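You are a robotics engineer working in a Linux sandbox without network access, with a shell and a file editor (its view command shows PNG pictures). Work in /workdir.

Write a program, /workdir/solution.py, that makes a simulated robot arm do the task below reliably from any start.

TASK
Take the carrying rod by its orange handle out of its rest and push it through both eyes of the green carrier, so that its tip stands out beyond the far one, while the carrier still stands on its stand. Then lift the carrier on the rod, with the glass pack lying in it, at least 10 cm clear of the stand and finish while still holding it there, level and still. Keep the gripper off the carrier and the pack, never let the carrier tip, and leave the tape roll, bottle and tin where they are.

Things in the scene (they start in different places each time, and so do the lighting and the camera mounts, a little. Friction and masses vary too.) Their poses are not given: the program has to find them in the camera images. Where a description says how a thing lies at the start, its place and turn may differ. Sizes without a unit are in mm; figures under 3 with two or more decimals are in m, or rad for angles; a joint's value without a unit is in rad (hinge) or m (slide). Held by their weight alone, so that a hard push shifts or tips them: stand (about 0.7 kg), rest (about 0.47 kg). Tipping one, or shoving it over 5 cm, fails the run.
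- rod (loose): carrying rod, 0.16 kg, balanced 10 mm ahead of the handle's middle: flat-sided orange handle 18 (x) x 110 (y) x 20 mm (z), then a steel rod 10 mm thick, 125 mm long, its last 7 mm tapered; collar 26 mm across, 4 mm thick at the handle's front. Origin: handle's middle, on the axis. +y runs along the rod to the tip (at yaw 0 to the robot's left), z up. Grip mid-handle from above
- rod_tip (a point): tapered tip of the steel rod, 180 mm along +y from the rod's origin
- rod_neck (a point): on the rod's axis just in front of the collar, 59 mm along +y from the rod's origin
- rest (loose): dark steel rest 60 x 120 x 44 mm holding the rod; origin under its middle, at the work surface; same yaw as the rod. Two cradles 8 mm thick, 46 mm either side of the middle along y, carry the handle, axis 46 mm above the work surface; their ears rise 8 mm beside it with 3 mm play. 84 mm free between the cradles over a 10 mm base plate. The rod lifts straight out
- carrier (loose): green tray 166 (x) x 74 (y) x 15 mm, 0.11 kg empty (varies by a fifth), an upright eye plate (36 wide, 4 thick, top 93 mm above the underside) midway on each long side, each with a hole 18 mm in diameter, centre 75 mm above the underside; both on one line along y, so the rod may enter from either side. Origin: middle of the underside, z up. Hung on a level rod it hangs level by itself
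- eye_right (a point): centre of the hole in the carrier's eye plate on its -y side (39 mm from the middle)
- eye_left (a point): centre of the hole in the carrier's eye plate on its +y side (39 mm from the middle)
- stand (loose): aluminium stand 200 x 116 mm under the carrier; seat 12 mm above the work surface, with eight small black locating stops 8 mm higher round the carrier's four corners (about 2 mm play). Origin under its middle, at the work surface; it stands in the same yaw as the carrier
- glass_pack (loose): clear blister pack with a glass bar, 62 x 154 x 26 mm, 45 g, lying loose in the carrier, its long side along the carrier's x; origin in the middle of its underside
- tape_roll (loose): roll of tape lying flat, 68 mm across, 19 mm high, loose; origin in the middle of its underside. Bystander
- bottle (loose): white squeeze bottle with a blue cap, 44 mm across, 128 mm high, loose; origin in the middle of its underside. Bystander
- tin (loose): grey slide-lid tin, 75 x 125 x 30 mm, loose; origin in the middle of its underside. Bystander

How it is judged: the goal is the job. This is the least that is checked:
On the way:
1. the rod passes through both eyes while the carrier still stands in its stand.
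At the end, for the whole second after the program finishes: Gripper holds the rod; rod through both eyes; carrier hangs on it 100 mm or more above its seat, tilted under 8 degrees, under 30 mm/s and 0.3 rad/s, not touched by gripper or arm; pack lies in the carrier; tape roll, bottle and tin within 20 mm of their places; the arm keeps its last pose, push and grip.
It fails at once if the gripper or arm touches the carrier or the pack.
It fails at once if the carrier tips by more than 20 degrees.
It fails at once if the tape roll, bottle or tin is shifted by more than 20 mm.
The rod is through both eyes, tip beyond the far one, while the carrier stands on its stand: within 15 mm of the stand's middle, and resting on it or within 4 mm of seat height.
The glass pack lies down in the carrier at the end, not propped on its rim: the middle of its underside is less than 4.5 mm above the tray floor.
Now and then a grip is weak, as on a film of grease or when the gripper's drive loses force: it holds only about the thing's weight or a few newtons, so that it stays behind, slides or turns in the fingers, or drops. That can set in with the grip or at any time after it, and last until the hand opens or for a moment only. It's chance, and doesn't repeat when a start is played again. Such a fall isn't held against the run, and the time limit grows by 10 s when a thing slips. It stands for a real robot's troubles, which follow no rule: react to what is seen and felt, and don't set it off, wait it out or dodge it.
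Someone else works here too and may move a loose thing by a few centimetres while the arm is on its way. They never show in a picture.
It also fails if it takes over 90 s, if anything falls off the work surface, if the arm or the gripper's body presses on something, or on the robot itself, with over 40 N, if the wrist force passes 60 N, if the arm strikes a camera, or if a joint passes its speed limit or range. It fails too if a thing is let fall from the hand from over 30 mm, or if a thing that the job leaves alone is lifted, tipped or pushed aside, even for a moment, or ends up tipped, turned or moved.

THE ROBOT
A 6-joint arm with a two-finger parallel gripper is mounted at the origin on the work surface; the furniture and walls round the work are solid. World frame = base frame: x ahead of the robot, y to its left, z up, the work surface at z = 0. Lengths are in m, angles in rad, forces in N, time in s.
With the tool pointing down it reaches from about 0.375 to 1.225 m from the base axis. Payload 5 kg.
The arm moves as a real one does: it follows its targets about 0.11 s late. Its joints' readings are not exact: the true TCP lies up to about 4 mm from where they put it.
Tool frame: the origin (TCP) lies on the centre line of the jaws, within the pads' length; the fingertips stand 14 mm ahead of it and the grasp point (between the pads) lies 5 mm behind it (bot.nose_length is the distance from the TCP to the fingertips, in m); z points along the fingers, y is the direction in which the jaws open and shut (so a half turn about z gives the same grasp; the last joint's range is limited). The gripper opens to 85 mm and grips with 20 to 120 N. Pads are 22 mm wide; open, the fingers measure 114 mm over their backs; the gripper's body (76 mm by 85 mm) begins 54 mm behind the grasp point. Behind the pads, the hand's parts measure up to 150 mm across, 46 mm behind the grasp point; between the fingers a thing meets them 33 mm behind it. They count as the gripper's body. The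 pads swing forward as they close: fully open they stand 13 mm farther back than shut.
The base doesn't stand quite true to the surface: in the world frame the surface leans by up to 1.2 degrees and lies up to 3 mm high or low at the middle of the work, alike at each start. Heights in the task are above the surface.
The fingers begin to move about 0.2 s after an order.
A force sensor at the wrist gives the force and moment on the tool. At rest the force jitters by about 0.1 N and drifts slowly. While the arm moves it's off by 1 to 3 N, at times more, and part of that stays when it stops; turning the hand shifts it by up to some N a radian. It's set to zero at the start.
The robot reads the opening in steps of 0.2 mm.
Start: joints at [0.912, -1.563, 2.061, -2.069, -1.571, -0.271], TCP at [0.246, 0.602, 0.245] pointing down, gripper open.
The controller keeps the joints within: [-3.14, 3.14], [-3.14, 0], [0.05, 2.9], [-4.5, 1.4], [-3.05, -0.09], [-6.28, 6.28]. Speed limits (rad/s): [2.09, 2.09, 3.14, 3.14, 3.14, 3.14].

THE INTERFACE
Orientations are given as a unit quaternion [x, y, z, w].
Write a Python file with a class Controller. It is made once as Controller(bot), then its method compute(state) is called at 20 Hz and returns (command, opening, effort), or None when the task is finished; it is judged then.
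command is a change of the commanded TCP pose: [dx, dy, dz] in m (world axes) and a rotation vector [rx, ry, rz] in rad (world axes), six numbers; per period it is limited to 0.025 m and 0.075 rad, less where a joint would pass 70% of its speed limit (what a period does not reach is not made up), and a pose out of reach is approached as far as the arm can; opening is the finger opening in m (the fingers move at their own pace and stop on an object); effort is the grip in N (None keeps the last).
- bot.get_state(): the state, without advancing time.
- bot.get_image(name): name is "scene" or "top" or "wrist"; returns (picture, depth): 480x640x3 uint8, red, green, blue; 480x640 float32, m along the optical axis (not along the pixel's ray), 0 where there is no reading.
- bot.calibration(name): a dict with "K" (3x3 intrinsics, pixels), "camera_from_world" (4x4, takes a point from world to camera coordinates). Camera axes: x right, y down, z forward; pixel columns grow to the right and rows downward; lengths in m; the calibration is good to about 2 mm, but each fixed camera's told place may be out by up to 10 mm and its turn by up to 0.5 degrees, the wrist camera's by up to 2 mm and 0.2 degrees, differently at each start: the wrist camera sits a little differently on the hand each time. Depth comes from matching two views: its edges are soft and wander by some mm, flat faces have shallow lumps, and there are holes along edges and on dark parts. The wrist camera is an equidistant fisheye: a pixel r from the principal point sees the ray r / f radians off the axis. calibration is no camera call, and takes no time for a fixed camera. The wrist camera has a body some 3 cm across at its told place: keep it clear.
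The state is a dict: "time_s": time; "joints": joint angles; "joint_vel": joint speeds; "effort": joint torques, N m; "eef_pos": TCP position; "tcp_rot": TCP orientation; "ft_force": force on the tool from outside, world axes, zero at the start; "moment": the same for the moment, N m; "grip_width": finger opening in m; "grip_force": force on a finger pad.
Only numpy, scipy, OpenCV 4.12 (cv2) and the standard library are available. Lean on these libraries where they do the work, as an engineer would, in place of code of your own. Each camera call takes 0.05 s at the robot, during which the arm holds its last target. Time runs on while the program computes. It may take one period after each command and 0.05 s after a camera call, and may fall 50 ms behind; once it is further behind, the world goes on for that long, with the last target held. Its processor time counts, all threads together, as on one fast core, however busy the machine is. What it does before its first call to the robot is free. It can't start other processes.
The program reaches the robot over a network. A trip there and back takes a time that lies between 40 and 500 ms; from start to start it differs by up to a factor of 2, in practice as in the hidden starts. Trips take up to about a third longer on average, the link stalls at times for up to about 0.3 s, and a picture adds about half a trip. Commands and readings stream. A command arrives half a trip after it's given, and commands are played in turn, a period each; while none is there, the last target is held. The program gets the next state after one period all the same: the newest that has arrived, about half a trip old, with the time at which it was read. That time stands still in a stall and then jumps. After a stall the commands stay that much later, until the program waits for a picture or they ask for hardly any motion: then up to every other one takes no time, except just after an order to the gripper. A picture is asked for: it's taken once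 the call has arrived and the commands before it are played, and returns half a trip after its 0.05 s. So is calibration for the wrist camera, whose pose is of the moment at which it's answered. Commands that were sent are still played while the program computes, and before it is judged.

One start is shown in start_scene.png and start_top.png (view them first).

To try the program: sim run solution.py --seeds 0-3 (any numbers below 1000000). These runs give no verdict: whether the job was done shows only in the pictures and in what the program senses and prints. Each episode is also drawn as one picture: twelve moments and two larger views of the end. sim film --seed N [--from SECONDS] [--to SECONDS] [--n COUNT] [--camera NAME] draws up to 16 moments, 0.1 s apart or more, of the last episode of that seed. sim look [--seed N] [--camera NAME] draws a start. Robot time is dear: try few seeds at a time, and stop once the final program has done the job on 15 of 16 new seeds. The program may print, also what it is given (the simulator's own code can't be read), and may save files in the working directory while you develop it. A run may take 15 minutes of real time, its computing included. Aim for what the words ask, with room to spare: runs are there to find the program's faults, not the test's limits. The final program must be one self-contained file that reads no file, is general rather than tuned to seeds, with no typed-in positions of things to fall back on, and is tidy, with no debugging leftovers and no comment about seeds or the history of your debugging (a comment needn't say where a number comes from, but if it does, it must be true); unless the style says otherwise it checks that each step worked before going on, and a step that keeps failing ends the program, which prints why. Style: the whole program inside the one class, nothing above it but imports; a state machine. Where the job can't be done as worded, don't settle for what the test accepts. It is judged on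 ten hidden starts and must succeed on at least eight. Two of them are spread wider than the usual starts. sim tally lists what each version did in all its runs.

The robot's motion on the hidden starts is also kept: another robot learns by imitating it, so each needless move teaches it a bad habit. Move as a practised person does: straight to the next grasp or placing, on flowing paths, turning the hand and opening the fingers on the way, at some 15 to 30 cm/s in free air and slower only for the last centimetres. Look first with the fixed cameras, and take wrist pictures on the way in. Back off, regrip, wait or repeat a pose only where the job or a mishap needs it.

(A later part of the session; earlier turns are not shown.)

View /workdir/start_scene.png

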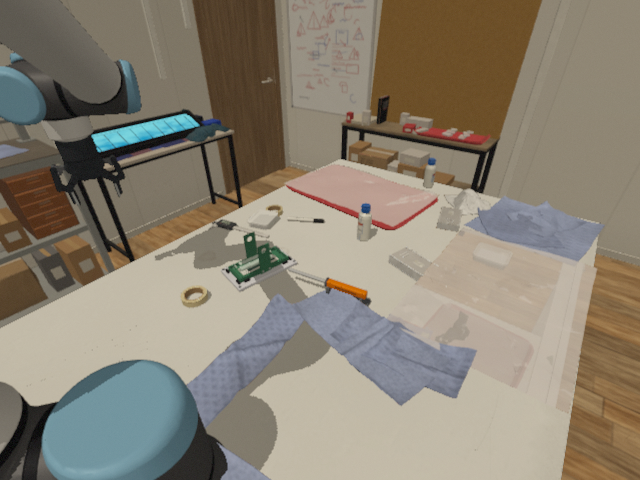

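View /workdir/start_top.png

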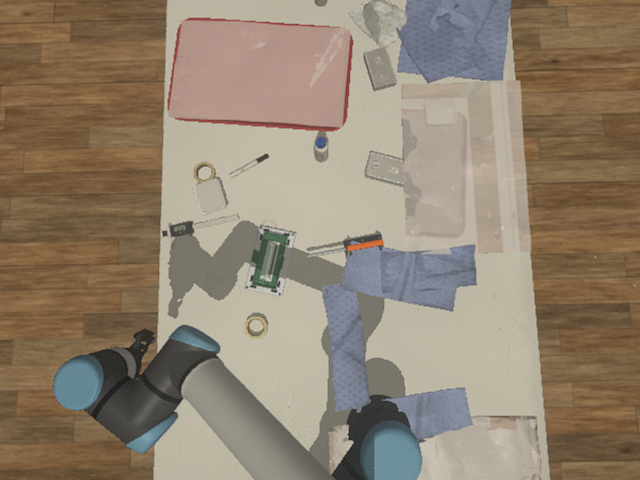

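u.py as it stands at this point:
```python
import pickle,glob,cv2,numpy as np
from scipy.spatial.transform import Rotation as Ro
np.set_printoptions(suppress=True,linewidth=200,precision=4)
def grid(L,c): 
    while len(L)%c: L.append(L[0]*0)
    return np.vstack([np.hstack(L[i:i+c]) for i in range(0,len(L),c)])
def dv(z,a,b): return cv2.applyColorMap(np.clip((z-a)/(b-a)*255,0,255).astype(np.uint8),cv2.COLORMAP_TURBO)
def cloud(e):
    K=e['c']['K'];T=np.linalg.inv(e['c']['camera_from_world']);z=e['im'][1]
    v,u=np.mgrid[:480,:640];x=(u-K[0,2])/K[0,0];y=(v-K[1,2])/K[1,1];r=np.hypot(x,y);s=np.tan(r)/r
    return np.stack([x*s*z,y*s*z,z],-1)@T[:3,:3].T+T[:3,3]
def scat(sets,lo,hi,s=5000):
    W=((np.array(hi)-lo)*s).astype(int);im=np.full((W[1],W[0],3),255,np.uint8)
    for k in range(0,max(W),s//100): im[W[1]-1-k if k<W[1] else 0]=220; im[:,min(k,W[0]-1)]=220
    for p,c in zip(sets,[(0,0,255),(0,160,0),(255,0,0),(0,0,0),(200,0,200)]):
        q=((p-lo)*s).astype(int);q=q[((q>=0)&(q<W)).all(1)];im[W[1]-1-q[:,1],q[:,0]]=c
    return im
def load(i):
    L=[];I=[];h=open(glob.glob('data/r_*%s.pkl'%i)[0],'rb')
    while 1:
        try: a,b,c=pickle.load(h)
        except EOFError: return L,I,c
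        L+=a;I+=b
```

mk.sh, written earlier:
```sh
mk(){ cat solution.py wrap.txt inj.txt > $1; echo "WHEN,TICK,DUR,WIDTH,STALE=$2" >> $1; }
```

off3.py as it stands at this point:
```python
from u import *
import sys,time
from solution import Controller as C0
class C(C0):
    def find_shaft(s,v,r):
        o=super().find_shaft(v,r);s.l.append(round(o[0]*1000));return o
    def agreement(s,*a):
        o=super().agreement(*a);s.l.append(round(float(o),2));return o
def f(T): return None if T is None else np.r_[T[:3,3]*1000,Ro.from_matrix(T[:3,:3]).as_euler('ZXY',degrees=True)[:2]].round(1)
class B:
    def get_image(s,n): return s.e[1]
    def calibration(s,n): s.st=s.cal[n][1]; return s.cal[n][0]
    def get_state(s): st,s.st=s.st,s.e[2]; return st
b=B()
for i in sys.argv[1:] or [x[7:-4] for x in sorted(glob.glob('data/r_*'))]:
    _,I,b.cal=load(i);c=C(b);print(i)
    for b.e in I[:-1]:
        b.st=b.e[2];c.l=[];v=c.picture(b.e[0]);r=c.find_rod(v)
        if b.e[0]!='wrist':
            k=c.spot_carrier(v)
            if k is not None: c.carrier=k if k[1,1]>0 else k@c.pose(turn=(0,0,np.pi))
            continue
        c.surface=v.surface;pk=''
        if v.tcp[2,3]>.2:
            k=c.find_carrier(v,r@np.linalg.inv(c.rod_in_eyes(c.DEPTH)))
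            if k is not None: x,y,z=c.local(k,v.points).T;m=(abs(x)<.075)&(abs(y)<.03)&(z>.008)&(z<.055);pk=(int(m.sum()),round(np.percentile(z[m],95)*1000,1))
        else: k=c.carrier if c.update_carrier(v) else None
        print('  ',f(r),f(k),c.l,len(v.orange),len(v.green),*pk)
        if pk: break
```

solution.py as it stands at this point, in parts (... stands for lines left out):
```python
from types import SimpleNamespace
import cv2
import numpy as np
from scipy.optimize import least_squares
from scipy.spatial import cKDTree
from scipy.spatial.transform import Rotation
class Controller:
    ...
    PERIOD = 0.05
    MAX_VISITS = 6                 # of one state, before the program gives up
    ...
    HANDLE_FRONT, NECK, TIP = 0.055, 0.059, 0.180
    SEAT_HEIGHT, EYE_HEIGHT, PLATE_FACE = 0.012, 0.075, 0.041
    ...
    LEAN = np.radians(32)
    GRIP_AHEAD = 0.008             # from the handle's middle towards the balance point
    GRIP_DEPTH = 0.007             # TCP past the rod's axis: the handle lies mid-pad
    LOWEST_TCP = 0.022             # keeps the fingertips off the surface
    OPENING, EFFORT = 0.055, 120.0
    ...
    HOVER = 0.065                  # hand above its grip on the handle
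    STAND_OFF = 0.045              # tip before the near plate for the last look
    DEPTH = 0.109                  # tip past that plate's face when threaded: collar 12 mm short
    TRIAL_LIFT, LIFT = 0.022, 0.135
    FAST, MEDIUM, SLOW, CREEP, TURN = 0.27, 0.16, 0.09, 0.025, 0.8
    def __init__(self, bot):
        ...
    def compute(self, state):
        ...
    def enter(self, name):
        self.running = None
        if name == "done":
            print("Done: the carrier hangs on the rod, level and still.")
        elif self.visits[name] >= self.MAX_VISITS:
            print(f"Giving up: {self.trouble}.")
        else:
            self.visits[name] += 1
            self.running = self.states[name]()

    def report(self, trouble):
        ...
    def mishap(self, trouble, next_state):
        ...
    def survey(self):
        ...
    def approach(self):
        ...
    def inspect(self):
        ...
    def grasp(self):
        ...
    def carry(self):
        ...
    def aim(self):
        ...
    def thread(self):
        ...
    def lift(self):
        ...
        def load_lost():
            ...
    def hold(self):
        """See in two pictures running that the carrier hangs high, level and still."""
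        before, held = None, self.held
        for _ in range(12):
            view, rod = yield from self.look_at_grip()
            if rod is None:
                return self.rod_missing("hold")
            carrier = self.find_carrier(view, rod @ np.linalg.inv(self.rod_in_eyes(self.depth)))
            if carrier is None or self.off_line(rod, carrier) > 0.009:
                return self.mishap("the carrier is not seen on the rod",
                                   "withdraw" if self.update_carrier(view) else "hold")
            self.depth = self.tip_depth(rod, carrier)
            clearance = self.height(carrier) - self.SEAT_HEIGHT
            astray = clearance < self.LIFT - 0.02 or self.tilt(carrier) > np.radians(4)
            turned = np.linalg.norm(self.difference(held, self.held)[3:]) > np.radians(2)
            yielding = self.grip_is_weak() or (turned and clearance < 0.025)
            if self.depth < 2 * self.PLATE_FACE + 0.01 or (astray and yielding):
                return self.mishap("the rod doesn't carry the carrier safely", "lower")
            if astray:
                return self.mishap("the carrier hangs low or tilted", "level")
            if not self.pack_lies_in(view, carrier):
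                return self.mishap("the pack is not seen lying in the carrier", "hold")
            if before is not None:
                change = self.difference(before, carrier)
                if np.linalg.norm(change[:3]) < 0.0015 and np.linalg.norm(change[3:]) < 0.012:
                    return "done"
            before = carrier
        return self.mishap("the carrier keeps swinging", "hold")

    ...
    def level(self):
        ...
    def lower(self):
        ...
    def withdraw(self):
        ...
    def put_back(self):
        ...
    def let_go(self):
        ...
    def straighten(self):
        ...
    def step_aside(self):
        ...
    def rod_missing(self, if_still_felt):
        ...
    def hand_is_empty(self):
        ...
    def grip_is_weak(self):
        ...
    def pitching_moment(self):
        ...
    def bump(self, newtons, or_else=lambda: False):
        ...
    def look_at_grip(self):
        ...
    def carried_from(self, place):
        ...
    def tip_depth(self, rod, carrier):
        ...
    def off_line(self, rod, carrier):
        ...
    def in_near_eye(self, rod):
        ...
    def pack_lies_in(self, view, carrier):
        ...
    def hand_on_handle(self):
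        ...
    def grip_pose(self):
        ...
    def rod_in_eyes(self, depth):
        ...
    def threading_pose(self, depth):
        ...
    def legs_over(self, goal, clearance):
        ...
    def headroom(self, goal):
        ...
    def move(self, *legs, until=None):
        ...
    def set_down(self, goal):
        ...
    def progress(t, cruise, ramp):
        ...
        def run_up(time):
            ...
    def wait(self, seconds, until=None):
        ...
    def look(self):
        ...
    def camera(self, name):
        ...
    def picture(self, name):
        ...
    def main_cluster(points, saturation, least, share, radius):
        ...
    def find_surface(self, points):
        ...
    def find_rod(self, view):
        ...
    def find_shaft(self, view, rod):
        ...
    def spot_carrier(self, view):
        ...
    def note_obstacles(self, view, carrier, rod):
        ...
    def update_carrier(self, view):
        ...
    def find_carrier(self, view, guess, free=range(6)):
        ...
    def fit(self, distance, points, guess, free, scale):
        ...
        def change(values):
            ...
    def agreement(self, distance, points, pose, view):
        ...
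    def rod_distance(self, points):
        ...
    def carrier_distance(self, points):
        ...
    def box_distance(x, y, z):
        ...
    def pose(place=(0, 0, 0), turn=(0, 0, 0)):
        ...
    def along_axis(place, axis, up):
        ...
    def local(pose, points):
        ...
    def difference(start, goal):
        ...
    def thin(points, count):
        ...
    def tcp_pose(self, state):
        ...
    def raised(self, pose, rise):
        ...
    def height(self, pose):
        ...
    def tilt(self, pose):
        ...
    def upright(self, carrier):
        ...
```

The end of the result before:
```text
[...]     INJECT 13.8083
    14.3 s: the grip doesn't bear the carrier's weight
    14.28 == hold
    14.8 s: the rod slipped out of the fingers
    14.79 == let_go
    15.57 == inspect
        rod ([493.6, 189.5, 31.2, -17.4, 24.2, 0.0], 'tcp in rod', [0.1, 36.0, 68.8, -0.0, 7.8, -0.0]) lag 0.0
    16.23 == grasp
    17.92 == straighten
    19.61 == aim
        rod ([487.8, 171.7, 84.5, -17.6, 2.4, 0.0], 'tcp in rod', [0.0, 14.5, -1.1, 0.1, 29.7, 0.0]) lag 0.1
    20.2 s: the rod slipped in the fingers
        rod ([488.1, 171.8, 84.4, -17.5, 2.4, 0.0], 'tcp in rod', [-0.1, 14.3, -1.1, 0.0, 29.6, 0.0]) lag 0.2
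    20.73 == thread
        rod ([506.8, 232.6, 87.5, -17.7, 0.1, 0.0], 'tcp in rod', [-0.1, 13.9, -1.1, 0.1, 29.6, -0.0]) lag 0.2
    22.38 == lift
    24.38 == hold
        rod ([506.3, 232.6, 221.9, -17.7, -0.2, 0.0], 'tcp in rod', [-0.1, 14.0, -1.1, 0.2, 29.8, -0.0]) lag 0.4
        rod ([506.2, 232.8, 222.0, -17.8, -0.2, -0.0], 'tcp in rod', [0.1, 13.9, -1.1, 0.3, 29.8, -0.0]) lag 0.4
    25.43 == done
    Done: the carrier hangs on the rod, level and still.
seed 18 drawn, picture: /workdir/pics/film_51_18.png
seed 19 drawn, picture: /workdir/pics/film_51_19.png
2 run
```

```bash
cd /workdir; cat > off5.py <<'E'
exec(open('off3.py').read().split('for i in sys')[0])
rng=np.random.default_rng(1);R={'ok':0,'none':0,'wrong':0}
for i in [x[7:-4] for x in sorted(glob.glob('data/r_*'))]:
    _,I,b.cal=load(i);c=C(b)
    for j,b.e in enumerate(I[:3]):
        b.st=b.e[2];c.l=[];v=c.picture(b.e[0])
        if b.e[0]!='wrist':
            if j==0: k=c.spot_carrier(v);K=k if k[1,1]>0 else k@c.pose(turn=(0,0,np.pi))
            continue
        c.surface=v.surface;c.carrier=K
        if not c.update_carrier(v): continue
        K=c.carrier
        for _ in range(12):
            c.carrier=K@c.pose((*rng.uniform(-.05,.05,2),0),(0,0,rng.uniform(-.25,.25)))
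            if not c.update_carrier(v): R['none']+=1;print(i,j,'none',len(v.green));continue
            d=c.difference(K,c.carrier)
            if np.linalg.norm(d[:3])>.002 or np.linalg.norm(d[3:])>.015: R['wrong']+=1;print(i,j,len(v.green),(d*1000).round(),c.l[-1])
            else: R['ok']+=1
print(R)
E
OMP_NUM_THREADS=1 OPENBLAS_NUM_THREADS=1 python3 off5.py
```

```text
5889914753 2 none 2256
{'ok': 443, 'none': 1, 'wrong': 0}
```

```bash
cd /workdir; python3 - <<'E'
s=open('solution.py').read()
def rep(a,b):
    global s
    assert a in s,a
    s=s.replace(a,b)
rep('''            print("Done: the carrier hangs on the rod, level and still.")
        elif self.visits''','''            return
        if self.visits''')
rep('''                    return "done"
''','''                    print(f"Done: the carrier hangs still, {1000 * clearance:.0f} mm above its seat, "
                          f"tilted {np.degrees(self.tilt(carrier)):.1f} degrees; the tip stands out "
                          f"{1000 * (self.depth - 2 * self.PLATE_FACE):.0f} mm.")
                    return "done"
''')
open('solution.py','w').write(s)
E
sed -n '/-- perception/,/-- geometry/p' solution.py; sim run solution.py --seeds 100-107 | grep -v -e printed
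```

```text
    # ------------------------------------------------------------ perception

    def look(self):
        """Wrist picture, once the arm has caught up with its target."""
        yield from self.wait(0.15)
        view = self.picture("wrist")
        self.surface = view.surface
        return view

    def camera(self, name):
        """Pixel rays at unit depth, and the camera's pose (the wrist camera's on the hand)."""
        if name not in self.cameras:
            calibration = self.bot.calibration(name)
            k, pose = calibration["K"], np.linalg.inv(calibration["camera_from_world"])
            rows, columns = np.mgrid[:480, :640]
            x, y = (columns - k[0, 2]) / k[0, 0], (rows - k[1, 2]) / k[1, 1]
            if name == "wrist":
                angle = np.maximum(np.hypot(x, y), 1e-9)
                stretch = np.tan(angle) / angle
                x, y = x * stretch, y * stretch
                pose = np.linalg.inv(self.tcp_pose(self.bot.get_state())) @ pose
            self.cameras[name] = np.dstack([x, y, np.ones_like(x)]).astype(np.float32), pose
        return self.cameras[name]

    def picture(self, name):
        """World points of all that stands on the surface, and of the orange and green things."""
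        colour, depth = self.bot.get_image(name)
        rays, pose = self.camera(name)
        self.sensed = self.bot.get_state()
        tcp = self.tcp_pose(self.sensed)
        valid = depth > 0
        if name == "wrist":
            pose = tcp @ pose
            nearest = cv2.erode(np.where(valid, depth, np.float32(9)), None)
            valid &= cv2.dilate(depth, None) - nearest < 0.007      # drops the smeared edges
        points = cv2.transform(rays * depth[..., None], pose[:3])
        reach = np.hypot(points[..., 0], points[..., 1])
        valid &= (reach > 0.2) & (reach < 1.1)
        surface = self.find_surface(points[::6, ::6][valid[::6, ::6]])
        height = cv2.transform(points, np.linalg.inv(surface)[2:3])
        bare = (valid & (np.abs(height) < 0.003))[::6, ::6]
        valid &= (height > 0.003) & (height < (0.35 if name == "wrist" else 0.15))

        # Colours are taken relative to the bare surface, which is made a neutral grey.
        gains = 160 / np.percentile(colour[::6, ::6][bare], 70, axis=0) if bare.any() else np.ones(3)
        balanced = cv2.transform(cv2.blur(colour, (3, 3)), np.diag(gains))
        hue, saturation, value = cv2.split(cv2.cvtColor(balanced, cv2.COLOR_RGB2HSV))
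        orange = saturation * (valid & (hue > 5) & (hue < 23) & (value > 45))
        green = saturation * (valid & (hue > 55) & (hue < 95) & (value > 26) & (value < 135))
        return SimpleNamespace(
            tcp=tcp, surface=surface, grain=0.001 if name == "wrist" else 0.003,
            points=points[valid], orange=self.main_cluster(points, orange, 80, 0.65, 0.11),
            green=self.main_cluster(points, green, 28, 0.45, 0.17))

    @staticmethod
    def main_cluster(points, saturation, least, share, radius):
        """Points within `radius` of the largest patch that has a `share` of the top saturation."""
        saturation = cv2.medianBlur(saturation, 3)
        coloured = np.sort(saturation[saturation > least])
        if len(coloured) < 60:
            return np.empty((0, 3))
        mask = (saturation > max(least, share * coloured[-60])).astype(np.uint8)
        labels = cv2.connectedComponents(mask)[1][mask > 0]
        points = points[mask > 0]
        middle = np.median(points[labels == np.bincount(labels).argmax()], axis=0)
        return points[np.linalg.norm(points - middle, axis=1) < radius]

    def find_surface(self, points):
        points = points[np.abs(points[:, 2]) < 0.025].astype(float)
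        if len(points) < 300:
            return self.surface
        basis, z = np.c_[points[:, :2], np.ones(len(points))], points[:, 2]
        plane = np.array([0, 0, np.percentile(z, 30)])
        for band in (0.008, 0.005, 0.004, 0.003, 0.002, 0.002):
            near = np.abs(basis @ plane - z) < band
            plane = np.linalg.lstsq(basis[near], z[near], rcond=None)[0]
        if near.sum() < 300 or np.hypot(*plane[:2]) > 0.04:
            return self.surface
        return self.pose((0, 0, plane[2]), (plane[1], -plane[0], 0))

    def find_rod(self, view):
        """The rod's pose (its x axis level), or None."""
        if len(view.orange) < 60:
            return None
        handle = self.thin(view.orange, 400)
        axis, middle = cv2.fitLine(handle, cv2.DIST_HUBER, 0.006, 1e-4, 1e-3).reshape(2, 3).astype(float)
        up = view.surface[:3, 2]
        candidates = []
        for along in (axis, -axis):
            front = np.percentile((view.orange - middle) @ along, 99.5)
            rod = self.along_axis(middle + (front - self.HANDLE_FRONT) * along, along, up)
            rod = rod @ self.pose((0, 0, -0.009))
            candidates.append((*self.find_shaft(view, rod), rod))
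        (other, _, _), (length, shaft, rod) = sorted(candidates, key=lambda candidate: candidate[0])
        if length - other < 0.035:
            return None
        points = np.vstack([handle, self.thin(shaft, 600)])
        for scale in (3 * view.grain, view.grain):
            rod = self.fit(self.rod_distance, points, rod, (0, 2, 3, 5), scale)
        front = np.percentile(self.local(rod, view.orange)[:, 1], 99.5)
        rod = rod @ self.pose((0, front - self.HANDLE_FRONT, 0))
        if self.agreement(self.rod_distance, points, rod, view) < 0.6:
            return None
        return self.along_axis(rod[:3, 3], rod[:3, 1], up)

    def find_shaft(self, view, rod):
        """Length and points of a narrow ridge where a rod in this pose would have its shaft."""
        x, y, z = self.local(rod, view.points).T
        near = (np.abs(x) < 0.03) & (y > 0.07) & (y < 0.17) & (np.abs(z) < 0.025)
        points, x, z, slices = view.points[near], x[near], z[near], y[near] // 0.005
        length, shaft = 0.0, np.zeros(len(points), bool)
        for index in np.unique(slices):
            here = slices == index
            crest = np.argmax(np.where(here & (np.abs(x) < 0.015), z, -1))
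            aside = np.abs(x - x[crest])
            high = here & (z > z[crest] - 0.005)
            narrow = not np.any(high & (aside > 0.010) & (aside < 0.018))
            if here[crest] and abs(z[crest]) < 0.02 and narrow:
                length += 0.005
                shaft |= high & (aside < 0.010)
        return length, points[shaft]

    def spot_carrier(self, view):
        """Rough pose of a seated carrier that is wholly in view, or None."""
        if len(view.green) < 200:
            return None
        outline = self.local(view.surface, view.green)[:, :2].astype(np.float32)
        (x, y), (length, width), degrees = cv2.minAreaRect(outline)
        yaw = np.radians(degrees if length > width else degrees + 90)
        guess = view.surface @ self.pose((x, y, self.SEAT_HEIGHT), (0, 0, yaw))
        return self.fit(self.carrier_distance, self.thin(view.green, 500), guess, (0, 1, 5), view.grain)

    def note_obstacles(self, view, carrier, rod):
        """Keep the points of things, carrier and rod aside, that reach up to the carried rod."""
        tall = view.points[self.local(view.surface, view.points)[:, 2] > 0.065]
        off_carrier = np.linalg.norm(self.local(carrier, tall)[:, :2], axis=1) > 0.07
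        off_rod = np.linalg.norm(self.local(rod, tall)[:, ::2], axis=1) > 0.03
        self.obstacles = tall[off_carrier & off_rod]

    def update_carrier(self, view):
        """Find the standing carrier within some centimetres of its last place. False if not seen."""
        seat = self.upright(self.carrier)
        for free in ((0, 1, 5), range(6)):          # flat on its seat, or else askew
            for shift in (0, -0.04, 0.04):
                carrier = self.find_carrier(view, seat @ self.pose((0, shift, 0)), free)
                if carrier is not None and self.tilt(carrier) < np.radians(40):
                    self.carrier = carrier
                    return True
        return False

    def find_carrier(self, view, guess, free=range(6)):
        """The carrier's pose near `guess`, or None: first by its colour, then by shape alone."""
        if len(view.green) < 500:
            return None
        green, carrier = self.thin(view.green, 400), guess
        for scale in (0.01, 0.002):
            carrier = self.fit(self.carrier_distance, green, carrier, free, scale)
        x, y, z = self.local(carrier, view.points).T
        x, y = np.abs(x), np.abs(y)
        walls = (x < 0.087) & (y < 0.045) & ((x > 0.078) | (y > 0.032)) & (z > 0.009) & (z < 0.097)
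        points = np.vstack([green, self.thin(view.points[walls], 1200)])
        carrier = self.fit(self.carrier_distance, points, carrier, free, view.grain)
        return carrier if self.agreement(self.carrier_distance, green, carrier, view) > 0.8 else None

    def fit(self, distance, points, guess, free, scale):
        """Robust fit of a shape to points, over the `free` ones of (x, y, z, rx, ry, rz)."""
        free, points = list(free), self.local(guess, points)
        units = np.array([1, 1, 1, 10, 10, 10.0])[free]

        def change(values):
            step = np.zeros(6)
            step[free] = values * units
            return self.pose(step[:3], step[3:])

        result = least_squares(lambda values: distance(self.local(change(values), points)),
                               np.zeros(len(free)), loss="cauchy", f_scale=scale,
                               x_scale=scale, ftol=1e-4, gtol=None, max_nfev=25)
        return guess @ change(result.x)

    def agreement(self, distance, points, pose, view):
        """Share of the points that lie on the shape."""
        return np.mean(np.abs(distance(self.local(pose, points))) < 2 * view.grain)

    def rod_distance(self, points):
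        """Signed distance from the rod: a handle with rounded edges, and the shaft."""
        x, y, z = points.T
        handle = self.box_distance(np.abs(x) - 0.005, -1.0, np.abs(z) - 0.006) - 0.004
        return np.where(y < self.NECK + 0.005, handle, np.hypot(x, z) - 0.005)

    def carrier_distance(self, points):
        """Distance from those faces of the carrier that show from above its -y side."""
        x, y, z = np.abs(points[:, 0]), points[:, 1], points[:, 2]
        ends, sides, rim = x - 0.081, np.abs(y + 0.001) - 0.036, np.abs(z - 0.0075) - 0.0075
        return np.min([
            self.box_distance(ends, sides, np.abs(z - 0.003)),                    # floor
            self.box_distance(np.abs(ends), sides, rim),                          # end walls
            self.box_distance(ends - 0.002, np.abs(sides), rim),                  # side walls
            self.box_distance(x - 0.0175, np.abs(np.abs(y + 0.002) - 0.039),      # eye plates
                              np.abs(z - 0.0465) - 0.0465)], axis=0)

    # -------------------------------------------------------------- geometry
seed 100: ran (16.22 s, 0.12 s of it while the program computed)
  peaks (forces smoothed over 0.04 s; joint_speed as a share of its limit): {'wrist_N': 7.87, 'joint_speed': 0.38}
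    Done: the carrier hangs still, 131 mm above its seat, tilted 0.5 degrees; the tip stands out 28 mm.
seed 101: ran (16.37 s, 0.1 s of it while the program computed)
  peaks (forces smoothed over 0.04 s; joint_speed as a share of its limit): {'wrist_N': 5.74, 'joint_speed': 0.3}
    Done: the carrier hangs still, 131 mm above its seat, tilted 0.6 degrees; the tip stands out 27 mm.
seed 102: ran (16.85 s, 0.06 s of it while the program computed)
  peaks (forces smoothed over 0.04 s; joint_speed as a share of its limit): {'wrist_N': 5.7, 'joint_speed': 0.31}
    Done: the carrier hangs still, 131 mm above its seat, tilted 0.6 degrees; the tip stands out 27 mm.
seed 103: ran (17.33 s, 0.07 s of it while the program computed)
  peaks (forces smoothed over 0.04 s; joint_speed as a share of its limit): {'wrist_N': 6.72, 'joint_speed': 0.37}
    Done: the carrier hangs still, 131 mm above its seat, tilted 0.5 degrees; the tip stands out 27 mm.
seed 104: ran (16.83 s, 0.05 s of it while the program computed)
  peaks (forces smoothed over 0.04 s; joint_speed as a share of its limit): {'wrist_N': 6.97, 'joint_speed': 0.37}
    Done: the carrier hangs still, 131 mm above its seat, tilted 0.5 degrees; the tip stands out 28 mm.
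seed 105: ran (15.78 s, 0.05 s of it while the program computed)
  peaks (forces smoothed over 0.04 s; joint_speed as a share of its limit): {'wrist_N': 7.49, 'joint_speed': 0.36}
    Done: the carrier hangs still, 131 mm above its seat, tilted 0.6 degrees; the tip stands out 27 mm.
seed 106: ran (15.58 s, 0.1 s of it while the program computed)
  peaks (forces smoothed over 0.04 s; joint_speed as a share of its limit): {'wrist_N': 6.56, 'joint_speed': 0.35}
    Done: the carrier hangs still, 131 mm above its seat, tilted 0.5 degrees; the tip stands out 27 mm.
seed 107: ran (15.59 s)
  peaks (forces smoothed over 0.04 s; joint_speed as a share of its limit): {'wrist_N': 6.09, 'joint_speed': 0.38}
    Done: the carrier hangs still, 131 mm above its seat, tilted 0.5 degrees; the tip stands out 27 mm.
seed 100 drawn, picture: /workdir/pics/film_59_100.png
seed 101 drawn, picture: /workdir/pics/film_59_101.png
seed 102 drawn, picture: /workdir/pics/film_59_102.png
seed 103 drawn, picture: /workdir/pics/film_59_103.png
seed 104 drawn, picture: /workdir/pics/film_59_104.png
seed 105 drawn, picture: /workdir/pics/film_59_105.png
seed 106 drawn, picture: /workdir/pics/film_59_106.png
seed 107 drawn, picture: /workdir/pics/film_59_107.png
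8 run
```

```bash
cd /workdir; sim run solution.py --seeds 108-115 | grep -v -e printed -e drawn; python3 - <<'E'
from u import *
F=[glob.glob('pics/film_*_%d.png'%i)[-1] for i in range(100,116)]
cv2.imwrite('a.png',grid([cv2.resize(cv2.imread(f)[675:],None,fx=.55,fy=.55,interpolation=cv2.INTER_AREA) for f in F],3))
E
```

View /workdir/a.png

```text
seed 108: ran (21.94 s)
  peaks (forces smoothed over 0.04 s; joint_speed as a share of its limit): {'wrist_N': 6.96, 'joint_speed': 0.4}
    7.2 s: the grip gave way
    Done: the carrier hangs still, 131 mm above its seat, tilted 0.4 degrees; the tip stands out 28 mm.
seed 109: ran (17.87 s, 0.11 s of it while the program computed)
  peaks (forces smoothed over 0.04 s; joint_speed as a share of its limit): {'wrist_N': 8.36, 'joint_speed': 0.37}
    10.0 s: the carrier is not where it was seen
    Done: the carrier hangs still, 131 mm above its seat, tilted 0.6 degrees; the tip stands out 28 mm.
seed 110: ran (16.18 s, 0.06 s of it while the program computed)
  peaks (forces smoothed over 0.04 s; joint_speed as a share of its limit): {'wrist_N': 6.14, 'joint_speed': 0.33}
    Done: the carrier hangs still, 131 mm above its seat, tilted 0.5 degrees; the tip stands out 27 mm.
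seed 111: ran (28.62 s, 0.05 s of it while the program computed)
  peaks (forces smoothed over 0.04 s; joint_speed as a share of its limit): {'wrist_N': 7.31, 'joint_speed': 0.34}
    7.5 s: the grip gave way
    10.6 s: the grip gave way
    15.4 s: the grip gave way
    Done: the carrier hangs still, 131 mm above its seat, tilted 0.4 degrees; the tip stands out 27 mm.
seed 112: ran (15.16 s)
  peaks (forces smoothed over 0.04 s; joint_speed as a share of its limit): {'wrist_N': 6.29, 'joint_speed': 0.36}
    Done: the carrier hangs still, 131 mm above its seat, tilted 0.6 degrees; the tip stands out 28 mm.
seed 113: ran (19.32 s)
  peaks (forces smoothed over 0.04 s; joint_speed as a share of its limit): {'wrist_N': 9.06, 'joint_speed': 0.41}
    7.1 s: the grip gave way
    Done: the carrier hangs still, 131 mm above its seat, tilted 0.4 degrees; the tip stands out 28 mm.
seed 114: ran (18.22 s)
  peaks (forces smoothed over 0.04 s; joint_speed as a share of its limit): {'wrist_N': 7.25, 'joint_speed': 0.39}
    10.0 s: the carrier is not where it was seen
    Done: the carrier hangs still, 131 mm above its seat, tilted 0.5 degrees; the tip stands out 27 mm.
seed 115: ran (16.63 s, 0.06 s of it while the program computed)
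  peaks (forces smoothed over 0.04 s; joint_speed as a share of its limit): {'wrist_N': 6.95, 'joint_speed': 0.37}
    Done: the carrier hangs still, 131 mm above its seat, tilted 0.5 degrees; the tip stands out 28 mm.
8 run
```

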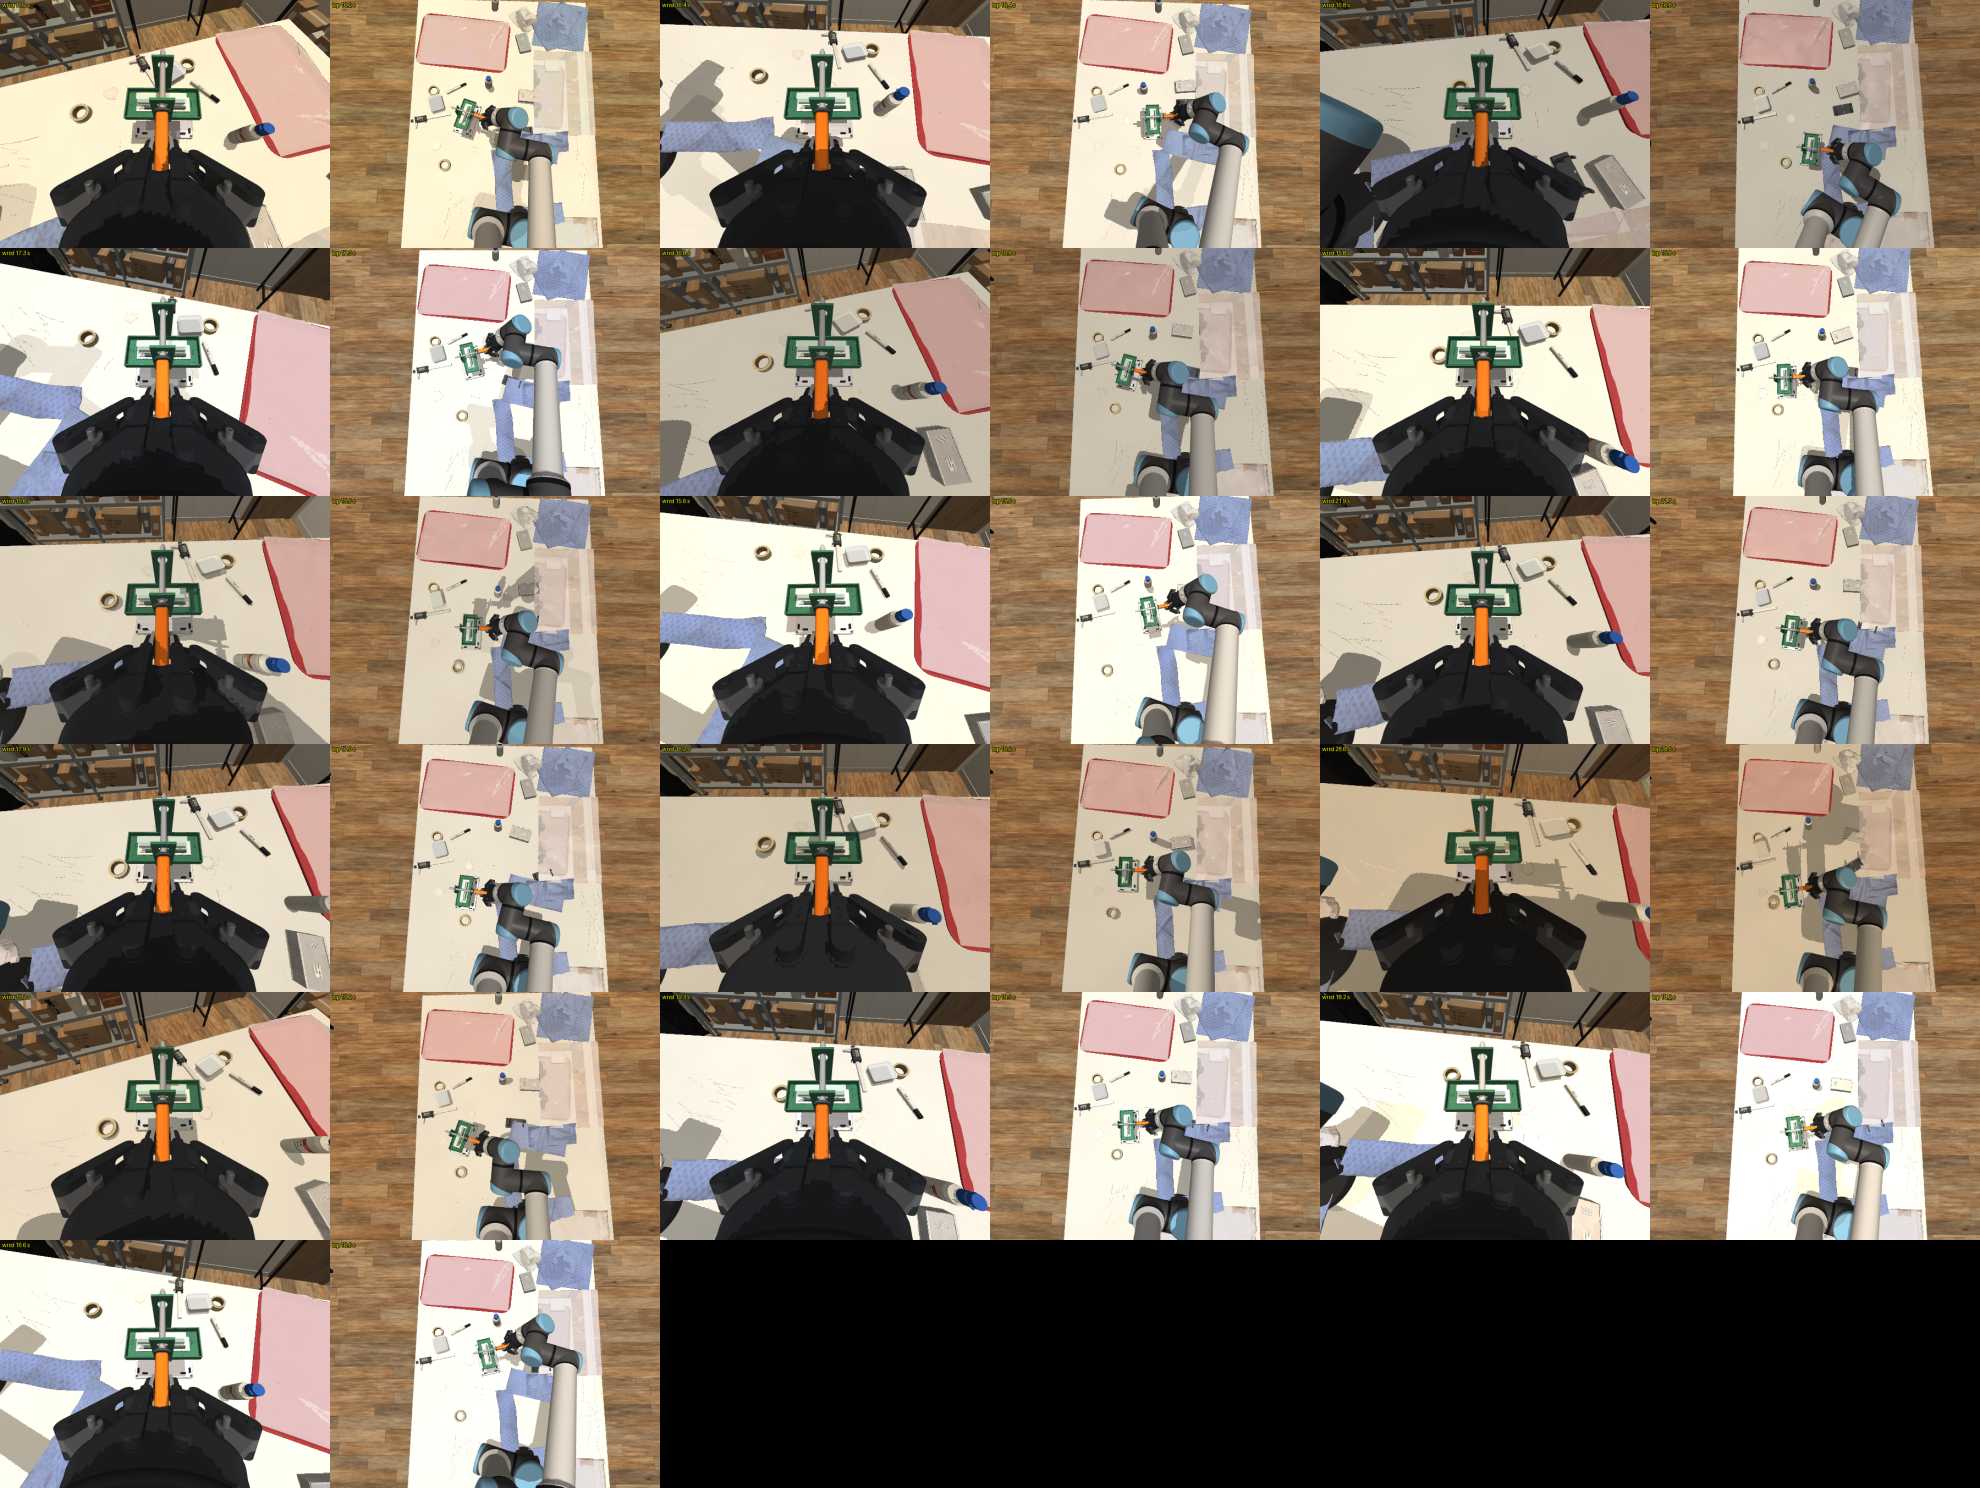

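```bash
cd /workdir; a=$(sim film --seed 103 --from 6 --to 17 --n 12 --camera scene | grep -o '/workdir[^ ]*png'); b=$(sim film --seed 111 --from 7 --to 20 --n 16 --camera wrist | grep -o '/workdir[^ ]*png'); cp $a a.png; cp $b b.png; c=$(sim film --seed 103 --from 8 --to 15 --n 12 --camera wrist | grep -o '/workdir[^ ]*png'); cp $c c.png; sim tally | tail -25
```

View /workdir/a.png

View /workdir/b.png

```text
versions 1-1: 8 runs
version 2, probe1.py: 3 runs, on seeds 0-2; peak wrist force 3 N, highest fall 0 mm, largest shift of a thing to be left alone 1 mm
version 3, dev.py: 4 runs, on seeds 0-3; peak wrist force 9 N, highest fall 0 mm, largest shift of a thing to be left alone 2 mm
version 4, dev.py: 8 runs, on seeds 4-11; peak wrist force 9 N, highest fall 0 mm, largest shift of a thing to be left alone 2 mm
version 5, probe2.py: 20 runs, on seeds 12-31; peak wrist force 0 N, highest fall 0 mm, largest shift of a thing to be left alone 2 mm
version 6, devA.py: 1 runs, on seeds 0; peak wrist force 10 N, highest fall 57 mm, largest shift of a thing to be left alone 1 mm
version 7, devB.py: 1 runs, on seeds 2; peak wrist force 18 N, highest fall 0 mm, largest shift of a thing to be left alone 19 mm
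version 8, devA.py: 1 runs, on seeds 16; peak wrist force 6 N, highest fall 0 mm, largest shift of a thing to be left alone 0 mm
version 9, devB.py: 1 runs, on seeds 22; peak wrist force 7 N, highest fall 56 mm, largest shift of a thing to be left alone 1 mm
version 10, devB.py: 1 runs, on seeds 22; peak wrist force 8 N, highest fall 31 mm, largest shift of a thing to be left alone 1 mm
version 11, devA.py: 1 runs, on seeds 18; peak wrist force 67 N, highest fall 10 mm, largest shift of a thing to be left alone 0 mm
version 12, devA.py: 2 runs, on seeds 18-19; peak wrist force 6 N, highest fall 12 mm, largest shift of a thing to be left alone 0 mm
version 13, solution.py as it stands: 16 runs, on seeds 100-115; peak wrist force 9 N, highest fall 5 mm, largest shift of a thing to be left alone 3 mm
```

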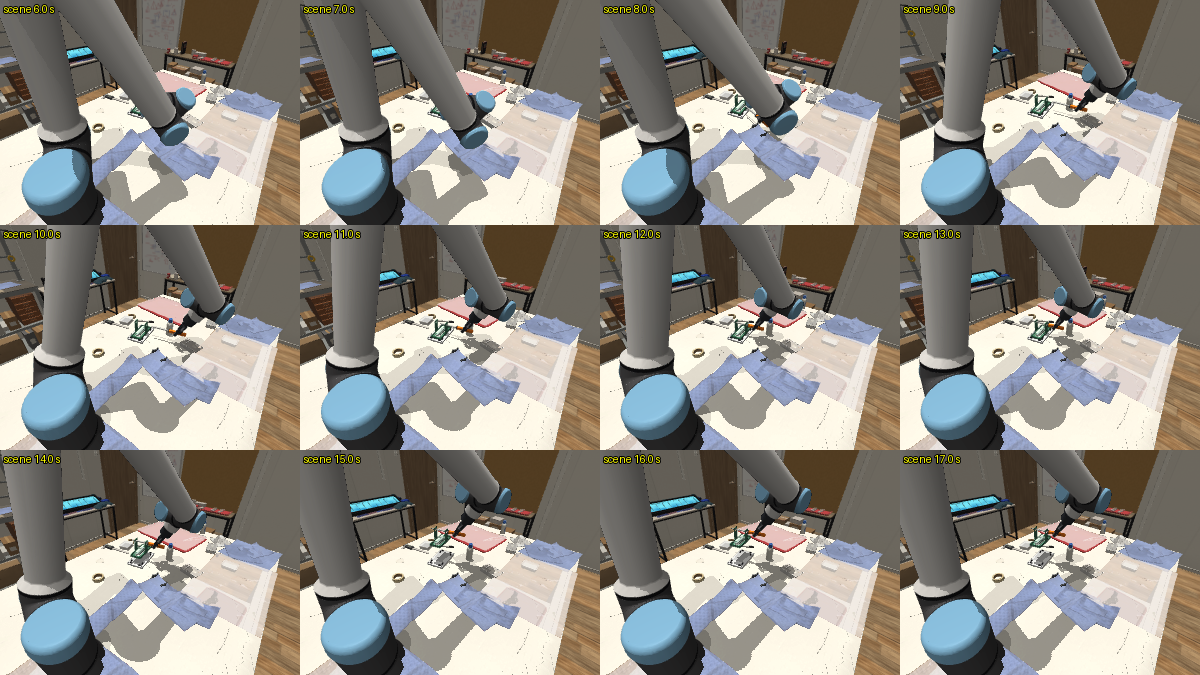

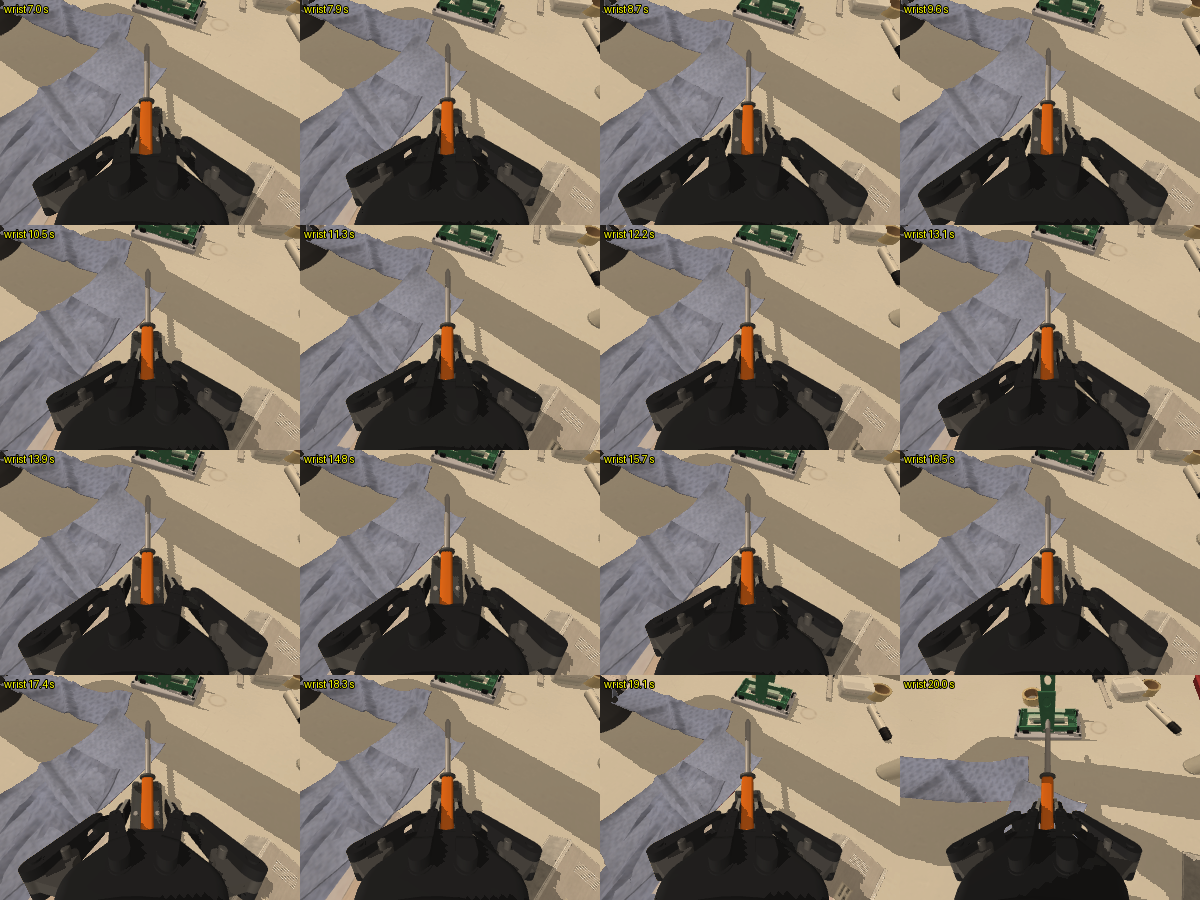

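```bash
cd /workdir; mkdir -p scratch; mv dev*.py probe*.py off*.py v*.py u.py lg.py wrap.txt inj.txt mk.sh log* a.png b.png c.png data scratch/; ls; head -11 solution.py; grep -n -i -E 'seed|debug|open\(|pickle' solution.py; grep -n -E '^[^ ]' solution.py; sim tally | tail -1
```

```text
pics
scratch
solution.py
start_scene.png
start_top.png
from types import SimpleNamespace

import cv2
import numpy as np
from scipy.optimize import least_squares
from scipy.spatial import cKDTree
from scipy.spatial.transform import Rotation


class Controller:
    """Threads the rod through the carrier's eyes and lifts the carrier on it.
1:from types import SimpleNamespace
3:import cv2
4:import numpy as np
5:from scipy.optimize import least_squares
6:from scipy.spatial import cKDTree
7:from scipy.spatial.transform import Rotation
10:class Controller:
version 13, solution.py as it stands: 16 runs, on seeds 100-115; peak wrist force 9 N, highest fall 5 mm, largest shift of a thing to be left alone 3 mm
```

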